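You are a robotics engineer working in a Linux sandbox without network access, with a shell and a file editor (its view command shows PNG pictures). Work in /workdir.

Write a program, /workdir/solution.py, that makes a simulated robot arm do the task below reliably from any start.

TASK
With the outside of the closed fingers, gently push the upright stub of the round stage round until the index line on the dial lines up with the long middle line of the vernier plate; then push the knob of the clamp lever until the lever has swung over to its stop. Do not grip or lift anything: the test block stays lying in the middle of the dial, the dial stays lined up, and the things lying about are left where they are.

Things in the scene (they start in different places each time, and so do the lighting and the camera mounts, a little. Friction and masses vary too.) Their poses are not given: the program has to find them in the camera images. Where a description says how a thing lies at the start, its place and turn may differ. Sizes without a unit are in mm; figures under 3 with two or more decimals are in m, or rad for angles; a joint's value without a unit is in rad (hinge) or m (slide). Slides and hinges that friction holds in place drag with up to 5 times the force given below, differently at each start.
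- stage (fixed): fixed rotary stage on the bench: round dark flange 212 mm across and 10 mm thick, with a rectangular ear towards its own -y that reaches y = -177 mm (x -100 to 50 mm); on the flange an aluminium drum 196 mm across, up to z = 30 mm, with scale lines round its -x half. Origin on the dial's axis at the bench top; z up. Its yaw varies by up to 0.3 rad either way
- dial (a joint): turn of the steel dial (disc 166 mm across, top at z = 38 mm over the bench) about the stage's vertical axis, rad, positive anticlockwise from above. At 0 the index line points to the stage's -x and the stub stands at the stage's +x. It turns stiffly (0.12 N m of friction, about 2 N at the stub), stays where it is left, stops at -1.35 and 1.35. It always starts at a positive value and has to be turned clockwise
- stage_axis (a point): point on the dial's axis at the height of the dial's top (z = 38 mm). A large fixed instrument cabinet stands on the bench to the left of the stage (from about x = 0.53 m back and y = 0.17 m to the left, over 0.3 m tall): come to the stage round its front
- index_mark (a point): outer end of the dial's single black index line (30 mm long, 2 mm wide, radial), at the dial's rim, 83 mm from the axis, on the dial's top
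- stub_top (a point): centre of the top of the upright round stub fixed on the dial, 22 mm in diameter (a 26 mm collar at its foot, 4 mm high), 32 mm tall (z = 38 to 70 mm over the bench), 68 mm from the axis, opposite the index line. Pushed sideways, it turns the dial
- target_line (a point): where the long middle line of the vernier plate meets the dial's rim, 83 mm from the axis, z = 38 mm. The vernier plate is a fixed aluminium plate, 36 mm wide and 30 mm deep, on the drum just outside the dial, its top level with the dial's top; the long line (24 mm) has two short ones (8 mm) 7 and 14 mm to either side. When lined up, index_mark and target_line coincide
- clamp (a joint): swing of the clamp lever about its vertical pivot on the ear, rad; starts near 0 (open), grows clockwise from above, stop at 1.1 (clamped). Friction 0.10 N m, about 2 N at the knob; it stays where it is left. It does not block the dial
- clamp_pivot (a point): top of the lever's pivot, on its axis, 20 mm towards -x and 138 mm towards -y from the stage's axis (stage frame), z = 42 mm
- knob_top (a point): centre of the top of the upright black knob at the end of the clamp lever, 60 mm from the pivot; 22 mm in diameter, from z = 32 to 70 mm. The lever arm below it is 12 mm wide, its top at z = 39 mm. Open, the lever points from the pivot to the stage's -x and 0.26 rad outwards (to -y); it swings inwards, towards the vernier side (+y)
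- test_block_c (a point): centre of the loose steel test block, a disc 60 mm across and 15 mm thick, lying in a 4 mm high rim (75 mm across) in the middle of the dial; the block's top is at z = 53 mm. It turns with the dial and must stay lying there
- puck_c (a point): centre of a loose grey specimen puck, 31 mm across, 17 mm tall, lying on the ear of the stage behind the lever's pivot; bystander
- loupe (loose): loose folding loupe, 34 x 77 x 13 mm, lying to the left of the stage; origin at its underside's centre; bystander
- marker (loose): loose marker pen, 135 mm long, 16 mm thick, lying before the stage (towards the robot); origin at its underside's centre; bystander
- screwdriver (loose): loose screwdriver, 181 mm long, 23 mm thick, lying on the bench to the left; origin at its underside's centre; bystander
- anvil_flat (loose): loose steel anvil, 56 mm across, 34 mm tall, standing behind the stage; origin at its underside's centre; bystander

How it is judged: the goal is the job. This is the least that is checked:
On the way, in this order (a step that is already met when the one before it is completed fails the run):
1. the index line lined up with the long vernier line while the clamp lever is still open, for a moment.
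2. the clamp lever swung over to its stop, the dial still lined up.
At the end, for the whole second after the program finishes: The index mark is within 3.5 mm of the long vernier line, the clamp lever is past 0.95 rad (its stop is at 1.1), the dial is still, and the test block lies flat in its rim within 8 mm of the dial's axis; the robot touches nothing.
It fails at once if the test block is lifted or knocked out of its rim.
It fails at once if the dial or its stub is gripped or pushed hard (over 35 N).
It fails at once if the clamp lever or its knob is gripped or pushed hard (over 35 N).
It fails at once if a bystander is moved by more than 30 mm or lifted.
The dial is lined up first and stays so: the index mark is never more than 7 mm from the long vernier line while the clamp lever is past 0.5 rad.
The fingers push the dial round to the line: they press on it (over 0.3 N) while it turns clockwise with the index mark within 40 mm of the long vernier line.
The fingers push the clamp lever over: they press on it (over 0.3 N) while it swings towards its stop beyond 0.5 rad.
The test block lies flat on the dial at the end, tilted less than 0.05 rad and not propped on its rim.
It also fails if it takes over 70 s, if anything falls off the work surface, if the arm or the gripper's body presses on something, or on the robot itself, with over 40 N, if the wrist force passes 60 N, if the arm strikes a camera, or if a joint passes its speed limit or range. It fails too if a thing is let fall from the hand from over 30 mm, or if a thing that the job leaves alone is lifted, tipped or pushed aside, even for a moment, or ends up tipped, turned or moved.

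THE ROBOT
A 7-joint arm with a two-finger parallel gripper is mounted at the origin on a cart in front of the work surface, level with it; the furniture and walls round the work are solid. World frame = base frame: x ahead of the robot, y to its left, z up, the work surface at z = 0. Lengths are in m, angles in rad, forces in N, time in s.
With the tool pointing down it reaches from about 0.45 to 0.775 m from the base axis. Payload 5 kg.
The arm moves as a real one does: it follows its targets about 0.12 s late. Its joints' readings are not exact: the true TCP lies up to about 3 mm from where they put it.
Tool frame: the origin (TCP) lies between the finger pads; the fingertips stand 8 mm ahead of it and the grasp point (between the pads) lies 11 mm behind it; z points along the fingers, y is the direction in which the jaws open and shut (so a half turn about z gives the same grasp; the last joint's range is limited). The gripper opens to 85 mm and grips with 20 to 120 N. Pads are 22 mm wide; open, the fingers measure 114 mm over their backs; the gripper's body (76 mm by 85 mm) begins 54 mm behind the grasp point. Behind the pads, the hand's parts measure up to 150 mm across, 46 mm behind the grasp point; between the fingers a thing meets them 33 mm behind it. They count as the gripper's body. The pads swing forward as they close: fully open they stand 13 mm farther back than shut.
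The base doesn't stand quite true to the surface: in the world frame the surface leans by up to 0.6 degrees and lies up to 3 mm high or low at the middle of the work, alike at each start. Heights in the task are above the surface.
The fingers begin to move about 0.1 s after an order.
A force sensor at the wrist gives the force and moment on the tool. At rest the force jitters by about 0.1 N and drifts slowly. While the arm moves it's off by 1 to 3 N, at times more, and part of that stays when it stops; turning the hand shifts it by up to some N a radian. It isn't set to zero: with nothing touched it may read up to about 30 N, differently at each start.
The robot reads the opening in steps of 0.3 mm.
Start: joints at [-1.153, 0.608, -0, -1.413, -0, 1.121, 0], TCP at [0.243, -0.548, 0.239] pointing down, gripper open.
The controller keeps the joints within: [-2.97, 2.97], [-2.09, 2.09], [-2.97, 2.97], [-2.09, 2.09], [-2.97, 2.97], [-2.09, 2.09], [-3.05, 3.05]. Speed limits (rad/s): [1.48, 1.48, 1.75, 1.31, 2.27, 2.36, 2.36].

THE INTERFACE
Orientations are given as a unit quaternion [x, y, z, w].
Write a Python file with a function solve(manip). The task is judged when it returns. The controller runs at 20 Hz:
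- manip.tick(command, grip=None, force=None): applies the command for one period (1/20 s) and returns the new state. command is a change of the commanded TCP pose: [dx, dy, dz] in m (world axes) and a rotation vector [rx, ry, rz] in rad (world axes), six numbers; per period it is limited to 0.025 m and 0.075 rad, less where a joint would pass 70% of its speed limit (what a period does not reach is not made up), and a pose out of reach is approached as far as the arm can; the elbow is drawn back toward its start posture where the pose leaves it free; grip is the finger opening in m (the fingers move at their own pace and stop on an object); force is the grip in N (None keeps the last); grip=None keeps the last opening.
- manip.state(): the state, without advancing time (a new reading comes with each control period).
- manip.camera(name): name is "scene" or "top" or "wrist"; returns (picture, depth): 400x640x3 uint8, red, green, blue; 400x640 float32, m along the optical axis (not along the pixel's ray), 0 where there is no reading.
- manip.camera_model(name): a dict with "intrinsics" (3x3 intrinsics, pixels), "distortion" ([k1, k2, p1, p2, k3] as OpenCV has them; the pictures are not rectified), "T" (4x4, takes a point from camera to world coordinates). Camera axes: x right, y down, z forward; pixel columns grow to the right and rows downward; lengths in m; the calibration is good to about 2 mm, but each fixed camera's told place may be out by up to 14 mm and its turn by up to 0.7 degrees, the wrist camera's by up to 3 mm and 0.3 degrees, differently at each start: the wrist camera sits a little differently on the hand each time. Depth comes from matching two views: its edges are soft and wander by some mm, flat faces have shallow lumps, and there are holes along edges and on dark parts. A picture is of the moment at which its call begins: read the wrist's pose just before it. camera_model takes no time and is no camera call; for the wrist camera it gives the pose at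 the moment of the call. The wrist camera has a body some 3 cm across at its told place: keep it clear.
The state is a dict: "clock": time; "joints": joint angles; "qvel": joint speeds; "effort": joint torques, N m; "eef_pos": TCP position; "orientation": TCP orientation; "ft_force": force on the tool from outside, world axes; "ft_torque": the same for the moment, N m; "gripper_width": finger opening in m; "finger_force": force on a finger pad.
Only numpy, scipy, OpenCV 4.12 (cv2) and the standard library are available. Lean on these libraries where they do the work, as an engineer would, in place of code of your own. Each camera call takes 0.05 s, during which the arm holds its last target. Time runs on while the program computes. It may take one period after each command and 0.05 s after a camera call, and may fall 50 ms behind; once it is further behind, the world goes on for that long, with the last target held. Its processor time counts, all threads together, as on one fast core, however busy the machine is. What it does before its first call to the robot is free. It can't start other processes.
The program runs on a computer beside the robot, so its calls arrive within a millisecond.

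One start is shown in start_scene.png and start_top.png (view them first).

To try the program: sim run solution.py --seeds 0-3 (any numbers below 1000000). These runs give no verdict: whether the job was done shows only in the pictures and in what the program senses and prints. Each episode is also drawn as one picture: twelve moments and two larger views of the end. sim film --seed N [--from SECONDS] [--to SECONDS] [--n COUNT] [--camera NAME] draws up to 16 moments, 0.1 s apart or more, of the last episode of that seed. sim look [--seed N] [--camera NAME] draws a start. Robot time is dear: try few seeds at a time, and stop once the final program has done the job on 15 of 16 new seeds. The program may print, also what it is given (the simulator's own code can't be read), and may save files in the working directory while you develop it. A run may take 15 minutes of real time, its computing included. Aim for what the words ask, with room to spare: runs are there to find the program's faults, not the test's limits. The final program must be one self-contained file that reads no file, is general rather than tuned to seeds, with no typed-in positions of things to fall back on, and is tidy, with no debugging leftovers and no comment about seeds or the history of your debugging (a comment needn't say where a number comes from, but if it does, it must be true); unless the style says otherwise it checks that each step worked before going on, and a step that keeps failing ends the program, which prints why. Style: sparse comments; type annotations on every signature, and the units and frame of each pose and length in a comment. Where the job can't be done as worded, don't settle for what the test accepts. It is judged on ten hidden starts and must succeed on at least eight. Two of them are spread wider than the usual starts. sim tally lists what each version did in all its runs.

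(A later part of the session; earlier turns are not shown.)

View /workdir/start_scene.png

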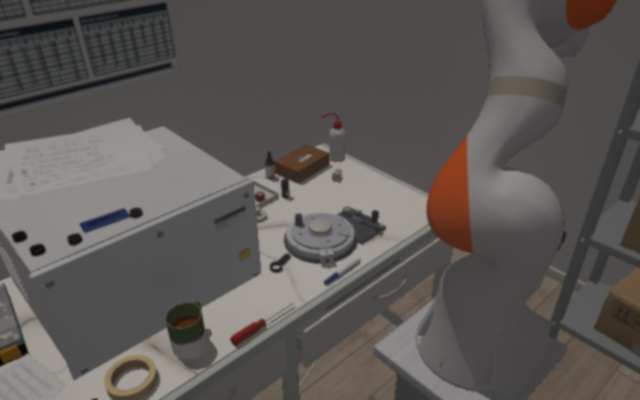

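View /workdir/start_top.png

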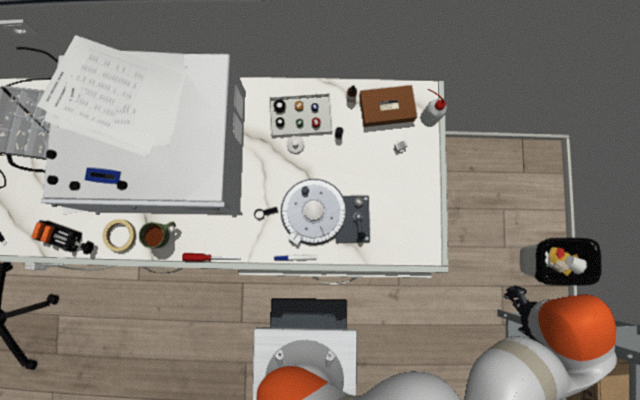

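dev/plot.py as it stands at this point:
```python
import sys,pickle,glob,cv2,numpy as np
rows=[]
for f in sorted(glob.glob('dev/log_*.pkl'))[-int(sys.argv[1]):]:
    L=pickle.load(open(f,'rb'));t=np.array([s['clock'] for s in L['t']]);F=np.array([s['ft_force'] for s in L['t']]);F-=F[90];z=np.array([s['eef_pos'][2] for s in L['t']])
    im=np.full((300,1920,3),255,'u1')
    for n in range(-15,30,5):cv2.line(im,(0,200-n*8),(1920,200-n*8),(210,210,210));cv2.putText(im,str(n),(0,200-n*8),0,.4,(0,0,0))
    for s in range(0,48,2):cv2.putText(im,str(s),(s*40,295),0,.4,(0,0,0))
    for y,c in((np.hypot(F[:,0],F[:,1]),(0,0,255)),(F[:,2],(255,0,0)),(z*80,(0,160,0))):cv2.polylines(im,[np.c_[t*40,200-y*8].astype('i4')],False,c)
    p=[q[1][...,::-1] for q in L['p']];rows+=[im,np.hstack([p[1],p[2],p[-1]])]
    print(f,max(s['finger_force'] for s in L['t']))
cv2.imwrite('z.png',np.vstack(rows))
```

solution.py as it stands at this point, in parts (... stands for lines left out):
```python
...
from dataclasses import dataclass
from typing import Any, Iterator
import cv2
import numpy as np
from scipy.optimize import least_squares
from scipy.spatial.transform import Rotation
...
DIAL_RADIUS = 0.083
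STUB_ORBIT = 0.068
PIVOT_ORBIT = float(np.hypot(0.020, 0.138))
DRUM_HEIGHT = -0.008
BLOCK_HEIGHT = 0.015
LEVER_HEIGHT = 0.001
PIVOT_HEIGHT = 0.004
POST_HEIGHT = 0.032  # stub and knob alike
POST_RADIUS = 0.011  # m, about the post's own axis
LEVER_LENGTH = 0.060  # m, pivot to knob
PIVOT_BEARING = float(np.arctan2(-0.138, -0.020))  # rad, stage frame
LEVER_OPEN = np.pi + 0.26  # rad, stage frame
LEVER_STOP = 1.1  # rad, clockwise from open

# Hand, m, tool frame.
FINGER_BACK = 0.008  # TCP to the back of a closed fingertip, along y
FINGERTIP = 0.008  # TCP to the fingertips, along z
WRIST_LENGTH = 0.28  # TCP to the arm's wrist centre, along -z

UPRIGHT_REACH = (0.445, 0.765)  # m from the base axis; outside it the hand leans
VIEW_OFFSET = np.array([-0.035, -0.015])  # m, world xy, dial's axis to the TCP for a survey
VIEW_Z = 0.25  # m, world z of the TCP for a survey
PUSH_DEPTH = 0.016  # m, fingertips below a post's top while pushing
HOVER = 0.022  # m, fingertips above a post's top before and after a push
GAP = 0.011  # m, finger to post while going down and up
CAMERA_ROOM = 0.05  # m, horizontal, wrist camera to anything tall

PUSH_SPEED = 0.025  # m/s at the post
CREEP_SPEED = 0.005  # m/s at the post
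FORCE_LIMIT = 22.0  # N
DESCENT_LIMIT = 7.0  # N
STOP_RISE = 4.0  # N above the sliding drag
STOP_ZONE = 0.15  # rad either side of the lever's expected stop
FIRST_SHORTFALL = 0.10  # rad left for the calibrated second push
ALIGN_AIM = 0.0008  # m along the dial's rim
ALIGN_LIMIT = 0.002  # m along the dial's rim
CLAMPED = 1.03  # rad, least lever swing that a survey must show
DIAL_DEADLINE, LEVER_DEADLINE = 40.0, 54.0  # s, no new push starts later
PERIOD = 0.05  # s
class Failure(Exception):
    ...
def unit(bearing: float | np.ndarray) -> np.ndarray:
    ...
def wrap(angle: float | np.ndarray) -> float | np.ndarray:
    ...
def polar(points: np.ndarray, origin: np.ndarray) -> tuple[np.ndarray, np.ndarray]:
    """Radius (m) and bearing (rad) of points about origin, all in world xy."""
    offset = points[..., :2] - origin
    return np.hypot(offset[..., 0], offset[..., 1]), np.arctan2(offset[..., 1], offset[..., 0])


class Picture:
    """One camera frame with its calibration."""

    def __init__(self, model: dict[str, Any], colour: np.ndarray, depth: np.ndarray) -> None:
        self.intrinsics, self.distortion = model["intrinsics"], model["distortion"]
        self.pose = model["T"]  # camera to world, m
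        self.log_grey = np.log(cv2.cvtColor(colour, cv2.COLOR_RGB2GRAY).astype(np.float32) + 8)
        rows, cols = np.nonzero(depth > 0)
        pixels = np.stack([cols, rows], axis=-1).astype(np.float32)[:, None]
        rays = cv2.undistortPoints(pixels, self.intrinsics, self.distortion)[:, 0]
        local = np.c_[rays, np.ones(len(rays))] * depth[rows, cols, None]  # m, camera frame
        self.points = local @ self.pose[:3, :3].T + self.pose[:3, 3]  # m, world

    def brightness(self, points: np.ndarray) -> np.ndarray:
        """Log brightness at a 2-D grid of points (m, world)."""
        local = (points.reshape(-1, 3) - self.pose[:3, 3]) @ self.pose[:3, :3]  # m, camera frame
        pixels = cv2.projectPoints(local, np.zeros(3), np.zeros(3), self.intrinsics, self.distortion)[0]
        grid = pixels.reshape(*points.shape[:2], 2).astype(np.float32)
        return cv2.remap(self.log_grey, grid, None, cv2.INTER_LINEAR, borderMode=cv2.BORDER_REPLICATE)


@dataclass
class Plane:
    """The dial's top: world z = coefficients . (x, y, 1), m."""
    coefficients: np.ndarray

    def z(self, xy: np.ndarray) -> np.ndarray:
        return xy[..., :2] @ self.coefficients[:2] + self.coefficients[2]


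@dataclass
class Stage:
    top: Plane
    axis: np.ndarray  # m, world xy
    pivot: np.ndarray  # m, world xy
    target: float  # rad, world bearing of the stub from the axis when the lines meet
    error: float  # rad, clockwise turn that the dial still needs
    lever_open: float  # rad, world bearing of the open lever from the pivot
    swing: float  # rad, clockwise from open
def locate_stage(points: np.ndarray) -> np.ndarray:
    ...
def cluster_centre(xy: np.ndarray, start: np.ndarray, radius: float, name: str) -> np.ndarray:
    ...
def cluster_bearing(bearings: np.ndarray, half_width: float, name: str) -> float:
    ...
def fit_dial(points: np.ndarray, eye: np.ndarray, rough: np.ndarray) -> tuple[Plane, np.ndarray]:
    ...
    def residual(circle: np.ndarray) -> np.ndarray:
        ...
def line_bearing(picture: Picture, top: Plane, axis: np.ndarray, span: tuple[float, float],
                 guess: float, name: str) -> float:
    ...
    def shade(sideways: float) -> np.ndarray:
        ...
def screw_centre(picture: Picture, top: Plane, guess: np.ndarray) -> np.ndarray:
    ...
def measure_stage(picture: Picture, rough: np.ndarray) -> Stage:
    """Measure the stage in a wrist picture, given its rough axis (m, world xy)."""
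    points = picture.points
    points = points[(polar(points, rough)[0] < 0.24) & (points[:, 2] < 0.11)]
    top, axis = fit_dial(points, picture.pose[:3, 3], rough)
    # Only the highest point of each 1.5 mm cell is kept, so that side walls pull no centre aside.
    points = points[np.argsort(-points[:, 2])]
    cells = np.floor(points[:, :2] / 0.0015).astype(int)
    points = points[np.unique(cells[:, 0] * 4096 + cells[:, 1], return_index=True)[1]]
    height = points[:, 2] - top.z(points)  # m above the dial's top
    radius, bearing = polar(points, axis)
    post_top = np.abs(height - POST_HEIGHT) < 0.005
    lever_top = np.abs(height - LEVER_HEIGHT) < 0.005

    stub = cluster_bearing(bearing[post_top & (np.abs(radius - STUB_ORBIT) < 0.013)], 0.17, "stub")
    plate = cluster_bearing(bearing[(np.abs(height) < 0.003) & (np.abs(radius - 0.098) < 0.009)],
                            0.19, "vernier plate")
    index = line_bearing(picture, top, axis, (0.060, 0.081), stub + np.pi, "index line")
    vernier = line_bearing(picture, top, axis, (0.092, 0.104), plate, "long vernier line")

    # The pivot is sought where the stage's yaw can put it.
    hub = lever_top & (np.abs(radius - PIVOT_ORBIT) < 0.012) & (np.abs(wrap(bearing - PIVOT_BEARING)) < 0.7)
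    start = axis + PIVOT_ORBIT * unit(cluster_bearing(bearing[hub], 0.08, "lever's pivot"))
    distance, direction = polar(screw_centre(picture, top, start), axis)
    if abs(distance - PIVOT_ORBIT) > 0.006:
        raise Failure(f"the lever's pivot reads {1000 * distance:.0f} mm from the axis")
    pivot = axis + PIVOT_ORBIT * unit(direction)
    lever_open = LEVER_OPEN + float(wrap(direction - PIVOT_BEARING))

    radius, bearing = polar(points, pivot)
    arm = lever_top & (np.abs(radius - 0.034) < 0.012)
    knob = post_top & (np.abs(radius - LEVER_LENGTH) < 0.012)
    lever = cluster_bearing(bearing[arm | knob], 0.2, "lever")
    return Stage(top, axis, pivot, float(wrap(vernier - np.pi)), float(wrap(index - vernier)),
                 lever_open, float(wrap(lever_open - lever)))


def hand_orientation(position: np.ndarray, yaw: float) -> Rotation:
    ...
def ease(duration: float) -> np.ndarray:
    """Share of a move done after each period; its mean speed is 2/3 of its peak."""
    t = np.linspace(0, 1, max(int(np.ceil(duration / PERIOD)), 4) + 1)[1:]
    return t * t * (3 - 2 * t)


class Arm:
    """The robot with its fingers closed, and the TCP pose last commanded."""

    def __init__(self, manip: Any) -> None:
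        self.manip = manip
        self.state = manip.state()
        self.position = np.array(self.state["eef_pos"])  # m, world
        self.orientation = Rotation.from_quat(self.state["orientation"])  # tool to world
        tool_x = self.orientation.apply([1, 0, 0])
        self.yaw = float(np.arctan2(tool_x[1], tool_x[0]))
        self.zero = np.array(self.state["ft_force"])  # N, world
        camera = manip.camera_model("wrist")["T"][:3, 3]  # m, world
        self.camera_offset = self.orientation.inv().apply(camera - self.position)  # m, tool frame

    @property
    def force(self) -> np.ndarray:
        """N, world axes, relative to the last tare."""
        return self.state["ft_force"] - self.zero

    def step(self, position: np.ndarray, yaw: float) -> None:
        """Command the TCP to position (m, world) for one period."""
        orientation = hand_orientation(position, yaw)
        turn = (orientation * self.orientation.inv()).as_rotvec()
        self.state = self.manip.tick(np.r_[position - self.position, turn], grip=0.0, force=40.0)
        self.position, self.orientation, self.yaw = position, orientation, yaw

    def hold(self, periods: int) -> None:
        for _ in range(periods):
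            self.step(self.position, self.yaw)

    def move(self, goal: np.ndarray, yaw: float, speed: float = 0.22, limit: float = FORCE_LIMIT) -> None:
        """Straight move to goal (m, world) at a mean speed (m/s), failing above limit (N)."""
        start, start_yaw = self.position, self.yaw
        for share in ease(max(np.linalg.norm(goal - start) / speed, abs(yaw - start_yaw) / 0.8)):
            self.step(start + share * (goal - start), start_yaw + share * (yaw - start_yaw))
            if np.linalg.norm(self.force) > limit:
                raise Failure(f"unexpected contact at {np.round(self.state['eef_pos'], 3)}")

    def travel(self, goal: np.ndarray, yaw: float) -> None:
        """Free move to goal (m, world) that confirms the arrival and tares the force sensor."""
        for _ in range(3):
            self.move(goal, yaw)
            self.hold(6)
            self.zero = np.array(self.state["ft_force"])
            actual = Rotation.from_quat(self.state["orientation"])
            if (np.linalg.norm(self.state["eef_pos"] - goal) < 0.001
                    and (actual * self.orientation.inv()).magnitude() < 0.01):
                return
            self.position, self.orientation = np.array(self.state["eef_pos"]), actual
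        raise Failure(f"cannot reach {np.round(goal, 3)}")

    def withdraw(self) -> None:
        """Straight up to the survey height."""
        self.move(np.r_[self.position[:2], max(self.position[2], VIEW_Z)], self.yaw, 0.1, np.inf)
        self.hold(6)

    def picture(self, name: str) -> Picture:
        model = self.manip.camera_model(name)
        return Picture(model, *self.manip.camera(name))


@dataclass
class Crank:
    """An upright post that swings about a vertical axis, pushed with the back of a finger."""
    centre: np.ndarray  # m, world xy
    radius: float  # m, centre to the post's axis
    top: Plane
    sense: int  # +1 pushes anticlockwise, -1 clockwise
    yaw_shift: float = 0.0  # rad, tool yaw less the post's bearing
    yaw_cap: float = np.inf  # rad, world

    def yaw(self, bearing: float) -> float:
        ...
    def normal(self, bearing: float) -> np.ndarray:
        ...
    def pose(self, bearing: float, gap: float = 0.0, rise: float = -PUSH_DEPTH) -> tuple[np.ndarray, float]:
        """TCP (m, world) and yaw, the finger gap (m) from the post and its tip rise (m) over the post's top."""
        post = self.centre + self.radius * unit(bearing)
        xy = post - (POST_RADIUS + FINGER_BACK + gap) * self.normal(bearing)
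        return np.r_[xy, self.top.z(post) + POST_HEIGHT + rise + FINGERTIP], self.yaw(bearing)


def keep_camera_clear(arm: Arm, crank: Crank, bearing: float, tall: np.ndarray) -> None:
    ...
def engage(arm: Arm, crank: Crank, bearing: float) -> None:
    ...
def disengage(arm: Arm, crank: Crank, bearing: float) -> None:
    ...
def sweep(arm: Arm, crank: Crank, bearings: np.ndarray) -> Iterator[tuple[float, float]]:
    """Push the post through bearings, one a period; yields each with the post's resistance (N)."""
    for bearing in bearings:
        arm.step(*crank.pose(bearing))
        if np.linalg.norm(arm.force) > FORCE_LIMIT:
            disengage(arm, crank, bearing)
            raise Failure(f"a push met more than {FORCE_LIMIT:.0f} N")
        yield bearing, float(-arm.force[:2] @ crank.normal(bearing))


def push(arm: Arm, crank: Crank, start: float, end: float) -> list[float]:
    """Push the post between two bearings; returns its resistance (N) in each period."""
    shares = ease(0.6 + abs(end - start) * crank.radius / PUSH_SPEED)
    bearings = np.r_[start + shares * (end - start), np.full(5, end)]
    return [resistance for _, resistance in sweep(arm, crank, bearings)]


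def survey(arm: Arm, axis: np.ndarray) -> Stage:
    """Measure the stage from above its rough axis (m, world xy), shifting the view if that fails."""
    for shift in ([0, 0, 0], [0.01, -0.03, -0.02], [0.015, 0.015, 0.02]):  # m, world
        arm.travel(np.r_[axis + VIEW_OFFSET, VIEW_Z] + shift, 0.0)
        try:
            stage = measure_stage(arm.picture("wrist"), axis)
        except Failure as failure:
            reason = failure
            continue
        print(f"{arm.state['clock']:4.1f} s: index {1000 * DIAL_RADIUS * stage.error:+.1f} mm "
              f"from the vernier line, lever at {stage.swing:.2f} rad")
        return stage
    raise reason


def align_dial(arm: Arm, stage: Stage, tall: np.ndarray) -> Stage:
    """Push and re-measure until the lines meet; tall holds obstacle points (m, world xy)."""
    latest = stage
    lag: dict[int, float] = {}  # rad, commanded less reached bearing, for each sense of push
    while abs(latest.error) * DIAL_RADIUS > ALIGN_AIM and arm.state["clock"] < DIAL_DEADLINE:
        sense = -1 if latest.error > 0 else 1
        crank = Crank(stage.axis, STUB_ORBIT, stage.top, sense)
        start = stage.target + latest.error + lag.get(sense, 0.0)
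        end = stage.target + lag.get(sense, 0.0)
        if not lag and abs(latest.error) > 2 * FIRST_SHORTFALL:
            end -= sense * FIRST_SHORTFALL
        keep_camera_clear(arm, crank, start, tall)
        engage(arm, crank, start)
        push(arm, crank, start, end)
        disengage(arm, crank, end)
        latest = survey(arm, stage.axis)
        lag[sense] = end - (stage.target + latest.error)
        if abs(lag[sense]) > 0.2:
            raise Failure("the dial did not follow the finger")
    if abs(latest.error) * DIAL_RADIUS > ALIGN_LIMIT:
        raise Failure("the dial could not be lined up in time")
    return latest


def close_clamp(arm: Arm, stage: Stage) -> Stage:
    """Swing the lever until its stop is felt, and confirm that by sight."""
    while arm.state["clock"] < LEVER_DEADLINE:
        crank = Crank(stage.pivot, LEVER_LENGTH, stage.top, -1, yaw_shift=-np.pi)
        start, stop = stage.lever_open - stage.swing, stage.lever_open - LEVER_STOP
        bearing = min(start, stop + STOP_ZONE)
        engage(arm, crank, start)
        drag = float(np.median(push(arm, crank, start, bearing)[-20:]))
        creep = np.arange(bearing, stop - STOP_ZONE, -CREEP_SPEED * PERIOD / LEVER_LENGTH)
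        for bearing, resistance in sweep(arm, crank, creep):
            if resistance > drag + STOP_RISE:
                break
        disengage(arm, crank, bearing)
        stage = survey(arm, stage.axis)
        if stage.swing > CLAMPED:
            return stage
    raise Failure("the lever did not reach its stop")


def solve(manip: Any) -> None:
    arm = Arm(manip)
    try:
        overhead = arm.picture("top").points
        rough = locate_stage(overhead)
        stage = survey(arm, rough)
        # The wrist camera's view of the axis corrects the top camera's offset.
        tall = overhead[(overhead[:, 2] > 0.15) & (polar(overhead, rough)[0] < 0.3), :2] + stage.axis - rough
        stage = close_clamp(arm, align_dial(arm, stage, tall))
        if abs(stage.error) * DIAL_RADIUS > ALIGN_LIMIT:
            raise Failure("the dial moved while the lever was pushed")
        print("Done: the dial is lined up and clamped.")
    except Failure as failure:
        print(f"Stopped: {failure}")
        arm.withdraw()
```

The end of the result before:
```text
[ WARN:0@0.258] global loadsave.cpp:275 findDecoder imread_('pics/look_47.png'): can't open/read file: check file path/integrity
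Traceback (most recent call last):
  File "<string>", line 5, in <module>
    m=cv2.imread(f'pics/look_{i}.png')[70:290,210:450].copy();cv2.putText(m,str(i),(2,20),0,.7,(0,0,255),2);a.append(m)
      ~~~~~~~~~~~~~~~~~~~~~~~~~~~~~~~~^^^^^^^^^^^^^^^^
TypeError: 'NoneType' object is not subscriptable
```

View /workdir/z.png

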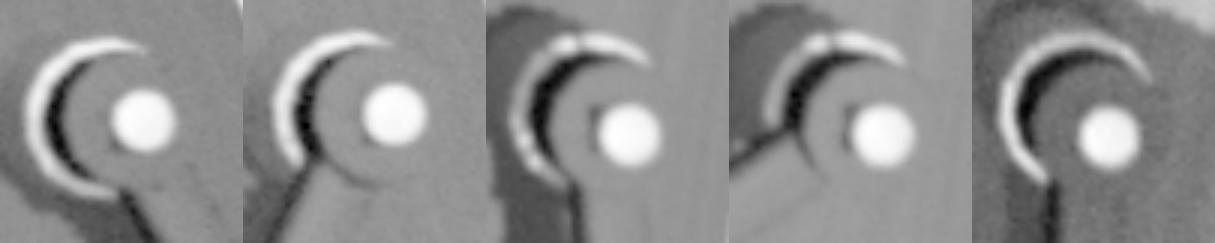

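```bash
cd /workdir; ls pics | tr '\n' ' '; sim look --seed 47 --camera top; python3 -c "
import cv2,numpy as np,os
a=[]
for i in range(10,50):
    m=cv2.imread(f'pics/look_{i}.png')[70:290,210:450].copy() if os.path.exists(f'pics/look_{i}.png') else np.zeros((220,240,3),'u1');cv2.putText(m,str(i),(2,20),0,.7,(0,0,255),2);a.append(m)
cv2.imwrite('z.png',np.vstack([np.hstack(a[i:i+8]) for i in range(0,40,8)]))"
```

View /workdir/z.png

```text
film_4_4.png film_4_5.png film_4_6.png film_6_5.png film_6_6.png look_1.png look_10.png look_11.png look_12.png look_13.png look_14.png look_15.png look_16.png look_17.png look_18.png look_19.png look_2.png look_20.png look_21.png look_22.png look_23.png look_24.png look_25.png look_26.png look_27.png look_28.png look_29.png look_3.png look_30.png look_31.png look_32.png look_33.png look_34.png look_35.png look_36.png look_37.png look_38.png look_39.png look_4.png look_40.png look_41.png look_42.png look_43.png look_44.png look_45.png look_46.png look_5.png look_6.png look_7.png look_8.png look_9.png part_0_6.png picture: /workdir/pics/look_47.png
```

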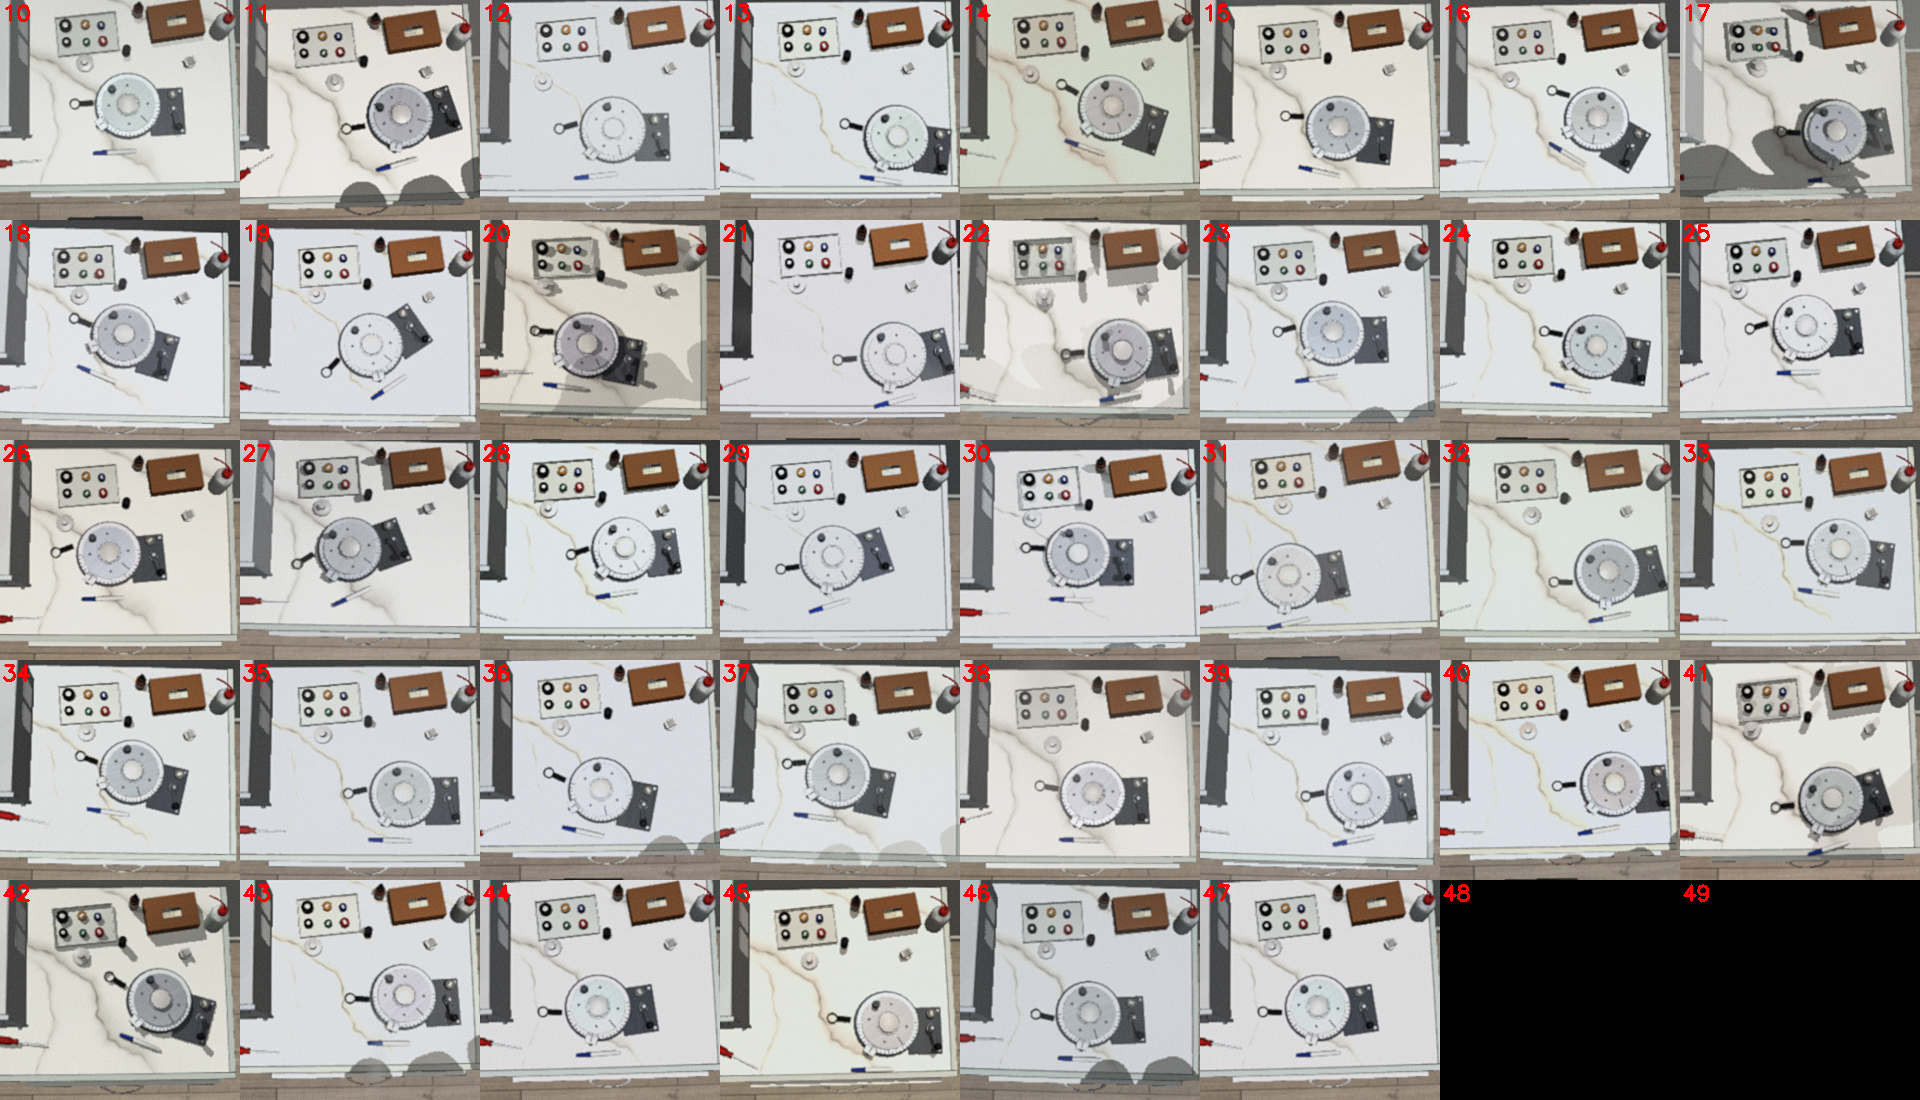

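```bash
cd /workdir; sed -i 's/PIVOT_BEARING)) < 0.7)/PIVOT_BEARING)) < 0.9)/' solution.py; cat solution.py dev/tail.py > dev/logged.py; for s in 34 22 19 20; do sim run dev/logged.py --seeds $s; done; python3 dev/plot.py 4
```

View /workdir/z.png

```text
seed 34: ran (29.41 s, 0.06 s of it while the program computed)
  peaks (forces smoothed over 0.04 s; joint_speed as a share of its limit): {'wrist_N': 12.54, 'joint_speed': 0.49}
  printed:
     3.0 s: index +82.9 mm from the vernier line, lever at 0.08 rad
    11.8 s: index +4.8 mm from the vernier line, lever at 0.08 rad
    18.1 s: index -0.2 mm from the vernier line, lever at 0.08 rad
    28.0 s: index -0.1 mm from the vernier line, lever at 1.11 rad
    Done: the dial is lined up and clamped.
    /workdir/dev/log_222520726.pkl
seed 34 drawn, picture: /workdir/pics/film_7_34.png
1 run
seed 22: ran (27.85 s, 0.05 s of it while the program computed)
  peaks (forces smoothed over 0.04 s; joint_speed as a share of its limit): {'wrist_N': 12.01, 'joint_speed': 0.51}
  printed:
     2.7 s: index +54.4 mm from the vernier line, lever at 0.10 rad
    10.7 s: index +4.6 mm from the vernier line, lever at 0.10 rad
    16.9 s: index -0.2 mm from the vernier line, lever at 0.10 rad
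    26.5 s: index -0.2 mm from the vernier line, lever at 1.11 rad
    Done: the dial is lined up and clamped.
    /workdir/dev/log_222565376.pkl
seed 22 drawn, picture: /workdir/pics/film_8_22.png
1 run
seed 19: ran (30.4 s, 0.1 s of it while the program computed)
  peaks (forces smoothed over 0.04 s; joint_speed as a share of its limit): {'wrist_N': 14.95, 'joint_speed': 0.45}
  printed:
     2.5 s: index +77.2 mm from the vernier line, lever at 0.14 rad
    11.4 s: index +4.3 mm from the vernier line, lever at 0.13 rad
    18.6 s: index -0.4 mm from the vernier line, lever at 0.14 rad
    29.0 s: index -0.4 mm from the vernier line, lever at 1.11 rad
    Done: the dial is lined up and clamped.
    /workdir/dev/log_222614895.pkl
seed 19 drawn, picture: /workdir/pics/film_9_19.png
1 run
seed 20: ran (27.32 s, 0.12 s of it while the program computed)
  peaks (forces smoothed over 0.04 s; joint_speed as a share of its limit): {'wrist_N': 13.89, 'joint_speed': 0.42}
  printed:
     2.2 s: index +55.3 mm from the vernier line, lever at 0.10 rad
     9.9 s: index +5.1 mm from the vernier line, lever at 0.10 rad
    16.2 s: index -0.2 mm from the vernier line, lever at 0.10 rad
    25.9 s: index -0.2 mm from the vernier line, lever at 1.12 rad
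    Done: the dial is lined up and clamped.
    /workdir/dev/log_222656109.pkl
seed 20 drawn, picture: /workdir/pics/film_10_20.png
1 run
dev/log_222520726.pkl 5.501726486545522
dev/log_222565376.pkl 4.680564701557159
dev/log_222614895.pkl 4.857510477304459
dev/log_222656109.pkl 5.673286921278304
```

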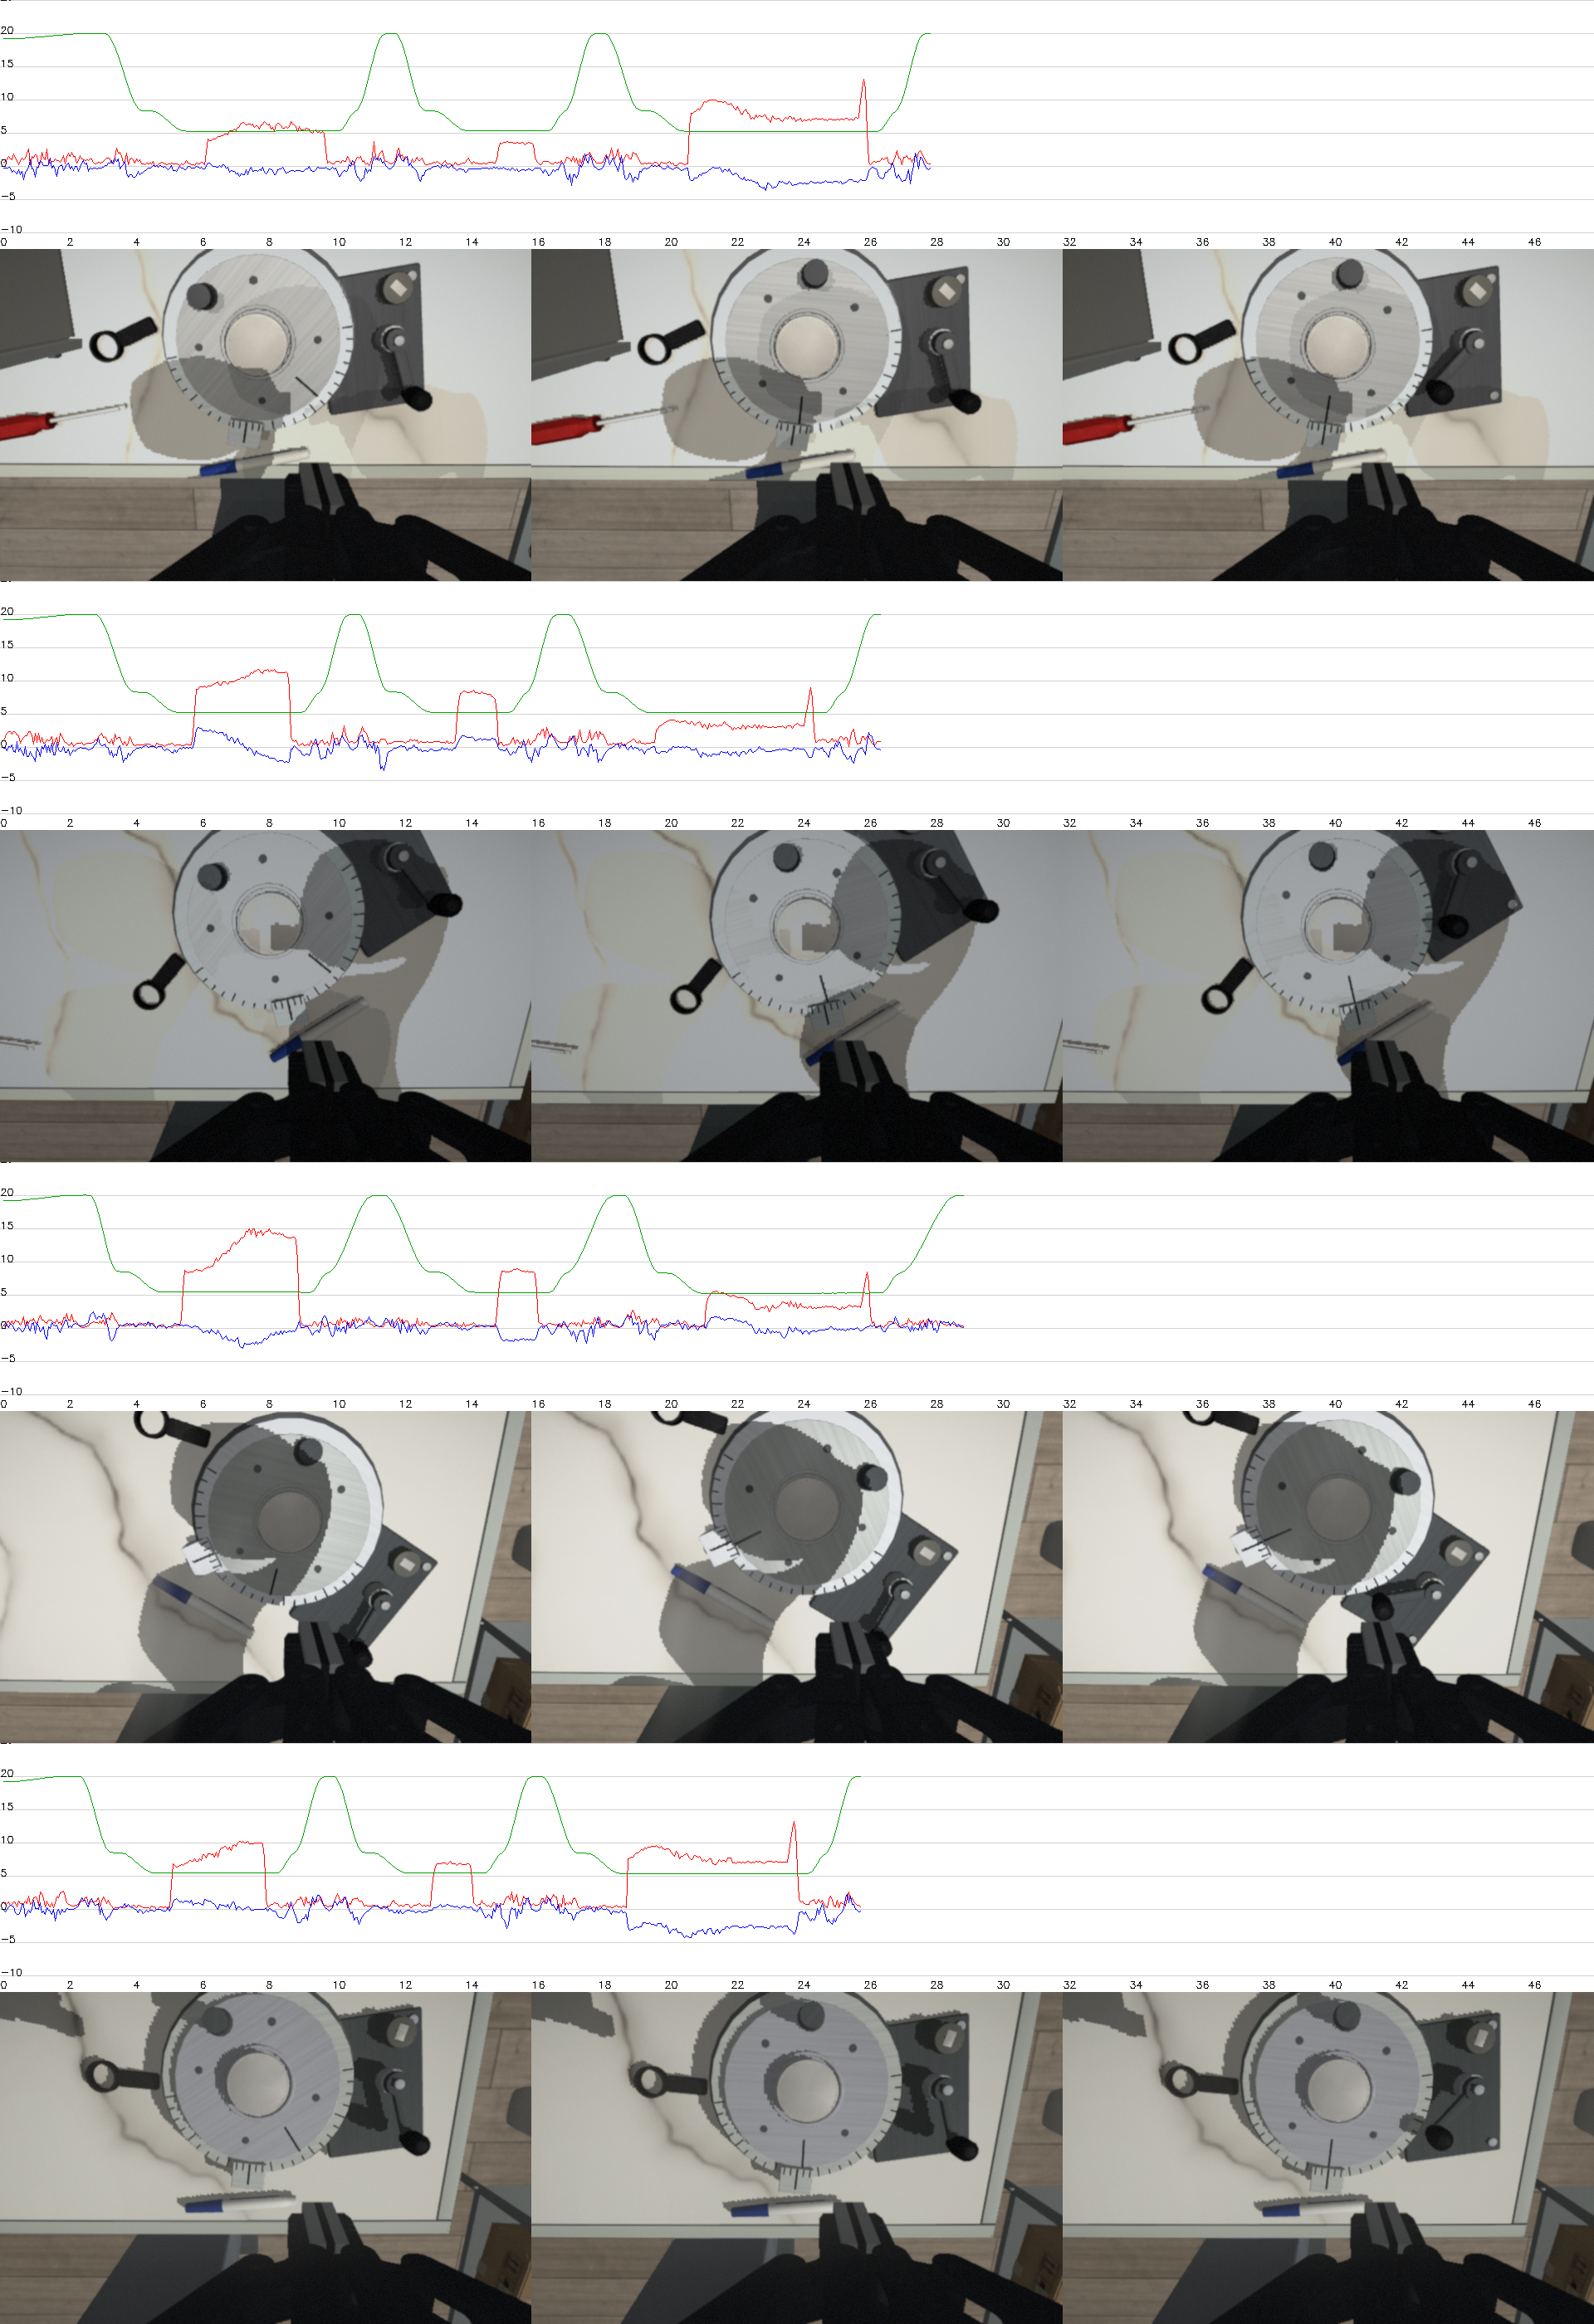

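```bash
cd /workdir; python3 - <<'E'
s=open('solution.py').read()
def rep(a,b):
    global s
    assert s.count(a)==1,a
    s=s.replace(a,b)
rep("FINGER_BACK = 0.008  # TCP to the back of a closed fingertip, along y","FINGER_BACK = 0.011  # TCP to where the back of a closed finger meets a post, along y")
rep("VIEW_OFFSET = np.array([-0.035, -0.015])  # m, world xy, dial's axis to the TCP for a survey","VIEW_OFFSET = np.array([-0.035, -0.015, 0.0])  # m, stage frame, dial's axis to the TCP for a survey")
rep("STOP_RISE = 4.0","SIDE_FORCE = 2.0  # N across the finger's back, beyond which the finger gives way\nSIDE_GIVE = 2.5e-5  # m per N and period\nSIDE_TRAVEL = 0.004  # m, along tool x\nSTOP_RISE = 4.0")
rep("    lever_open: float  # rad, world bearing of the open lever from the pivot\n    swing: float  # rad, clockwise from open","    yaw: float  # rad, stage frame in the world\n    swing: float  # rad, the lever's, clockwise from open")
rep("    lever_open = LEVER_OPEN + float(wrap(direction - PIVOT_BEARING))","    yaw = float(wrap(direction - PIVOT_BEARING))")
rep("lever_open, float(wrap(lever_open - lever)))","yaw, float(wrap(yaw + LEVER_OPEN - lever)))")
rep("start, stop = stage.lever_open - stage.swing, stage.lever_open - LEVER_STOP","start, stop = stage.yaw + LEVER_OPEN - stage.swing, stage.yaw + LEVER_OPEN - LEVER_STOP")
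rep("    yaw_cap: float = np.inf  # rad, world\n","    yaw_cap: float = np.inf  # rad, world\n    slide: float = 0.0  # m along tool x that the finger has given way\n")
rep("        xy = post - (POST_RADIUS + FINGER_BACK + gap) * self.normal(bearing)\n","        xy = post - (POST_RADIUS + FINGER_BACK + gap) * self.normal(bearing) + self.slide * unit(self.yaw(bearing))\n")
rep("        yield bearing, float(","""        side = arm.force[:2] @ unit(arm.yaw)
        give = SIDE_GIVE * (side - np.clip(side, -SIDE_FORCE, SIDE_FORCE))
        crank.slide = float(np.clip(crank.slide + give, -SIDE_TRAVEL, SIDE_TRAVEL))
        yield bearing, float(""")
rep('''def survey(arm: Arm, axis: np.ndarray) -> Stage:
    """Measure the stage from above its rough axis (m, world xy), shifting the view if that fails."""
    for shift in ([0, 0, 0], [0.01, -0.03, -0.02], [0.015, 0.015, 0.02]):  # m, world
        arm.travel(np.r_[axis + VIEW_OFFSET, VIEW_Z] + shift, 0.0)
''','''def survey(arm: Arm, axis: np.ndarray, yaw: float) -> Stage:
    """Measure the stage given its rough axis (m, world xy) and yaw, turning the view if that fails."""
    for view in (yaw, yaw - 0.35, yaw + 0.25):
        arm.travel(np.r_[axis, VIEW_Z] + Rotation.from_euler("z", view).apply(VIEW_OFFSET), view)
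''')
rep("latest = survey(arm, stage.axis)","latest = survey(arm, stage.axis, stage.yaw)")
rep("stage = survey(arm, stage.axis)","stage = survey(arm, stage.axis, stage.yaw)")
rep("survey(arm, rough)","survey(arm, rough, 0.0)")
rep('''by sight."""
''','''by sight."""
    drag = 0.0  # N
''')
rep("drag = float(np.median(push(arm, crank, start, bearing)[-20:]))","drag = max(drag, float(np.median(push(arm, crank, start, bearing)[-20:])))")
open('solution.py','w').write(s)
E
cat solution.py dev/tail.py > dev/logged.py; (cat solution.py; echo "FIRST_SHORTFALL=-0.08"; cat dev/tail.py) > dev/over.py; sim run dev/logged.py --seeds 19; sim run dev/over.py --seeds 34; python3 dev/plot.py 2
```

View /workdir/z.png

```text
seed 19: ran (28.9 s, 0.1 s of it while the program computed)
  peaks (forces smoothed over 0.04 s; joint_speed as a share of its limit): {'wrist_N': 10.38, 'joint_speed': 0.48}
  printed:
     2.5 s: index +77.2 mm from the vernier line, lever at 0.14 rad
    10.8 s: index +7.9 mm from the vernier line, lever at 0.14 rad
    17.1 s: index -0.5 mm from the vernier line, lever at 0.14 rad
    27.5 s: index -0.4 mm from the vernier line, lever at 1.13 rad
    Done: the dial is lined up and clamped.
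    /workdir/dev/log_222740755.pkl
seed 19 drawn, picture: /workdir/pics/film_11_19.png
1 run
seed 34: ran (37.1 s, 0.05 s of it while the program computed)
  peaks (forces smoothed over 0.04 s; joint_speed as a share of its limit): {'wrist_N': 12.66, 'joint_speed': 0.49}
  printed:
     3.0 s: index +82.9 mm from the vernier line, lever at 0.08 rad
    12.3 s: index -7.1 mm from the vernier line, lever at 0.07 rad
    18.6 s: index +3.9 mm from the vernier line, lever at 0.07 rad
    24.8 s: index +0.3 mm from the vernier line, lever at 0.07 rad
    35.7 s: index +0.4 mm from the vernier line, lever at 1.12 rad
    Done: the dial is lined up and clamped.
    /workdir/dev/log_222790974.pkl
seed 34 drawn, picture: /workdir/pics/film_12_34.png
1 run
dev/log_222740755.pkl 4.612860828638077
dev/log_222790974.pkl 5.748882670886815
```

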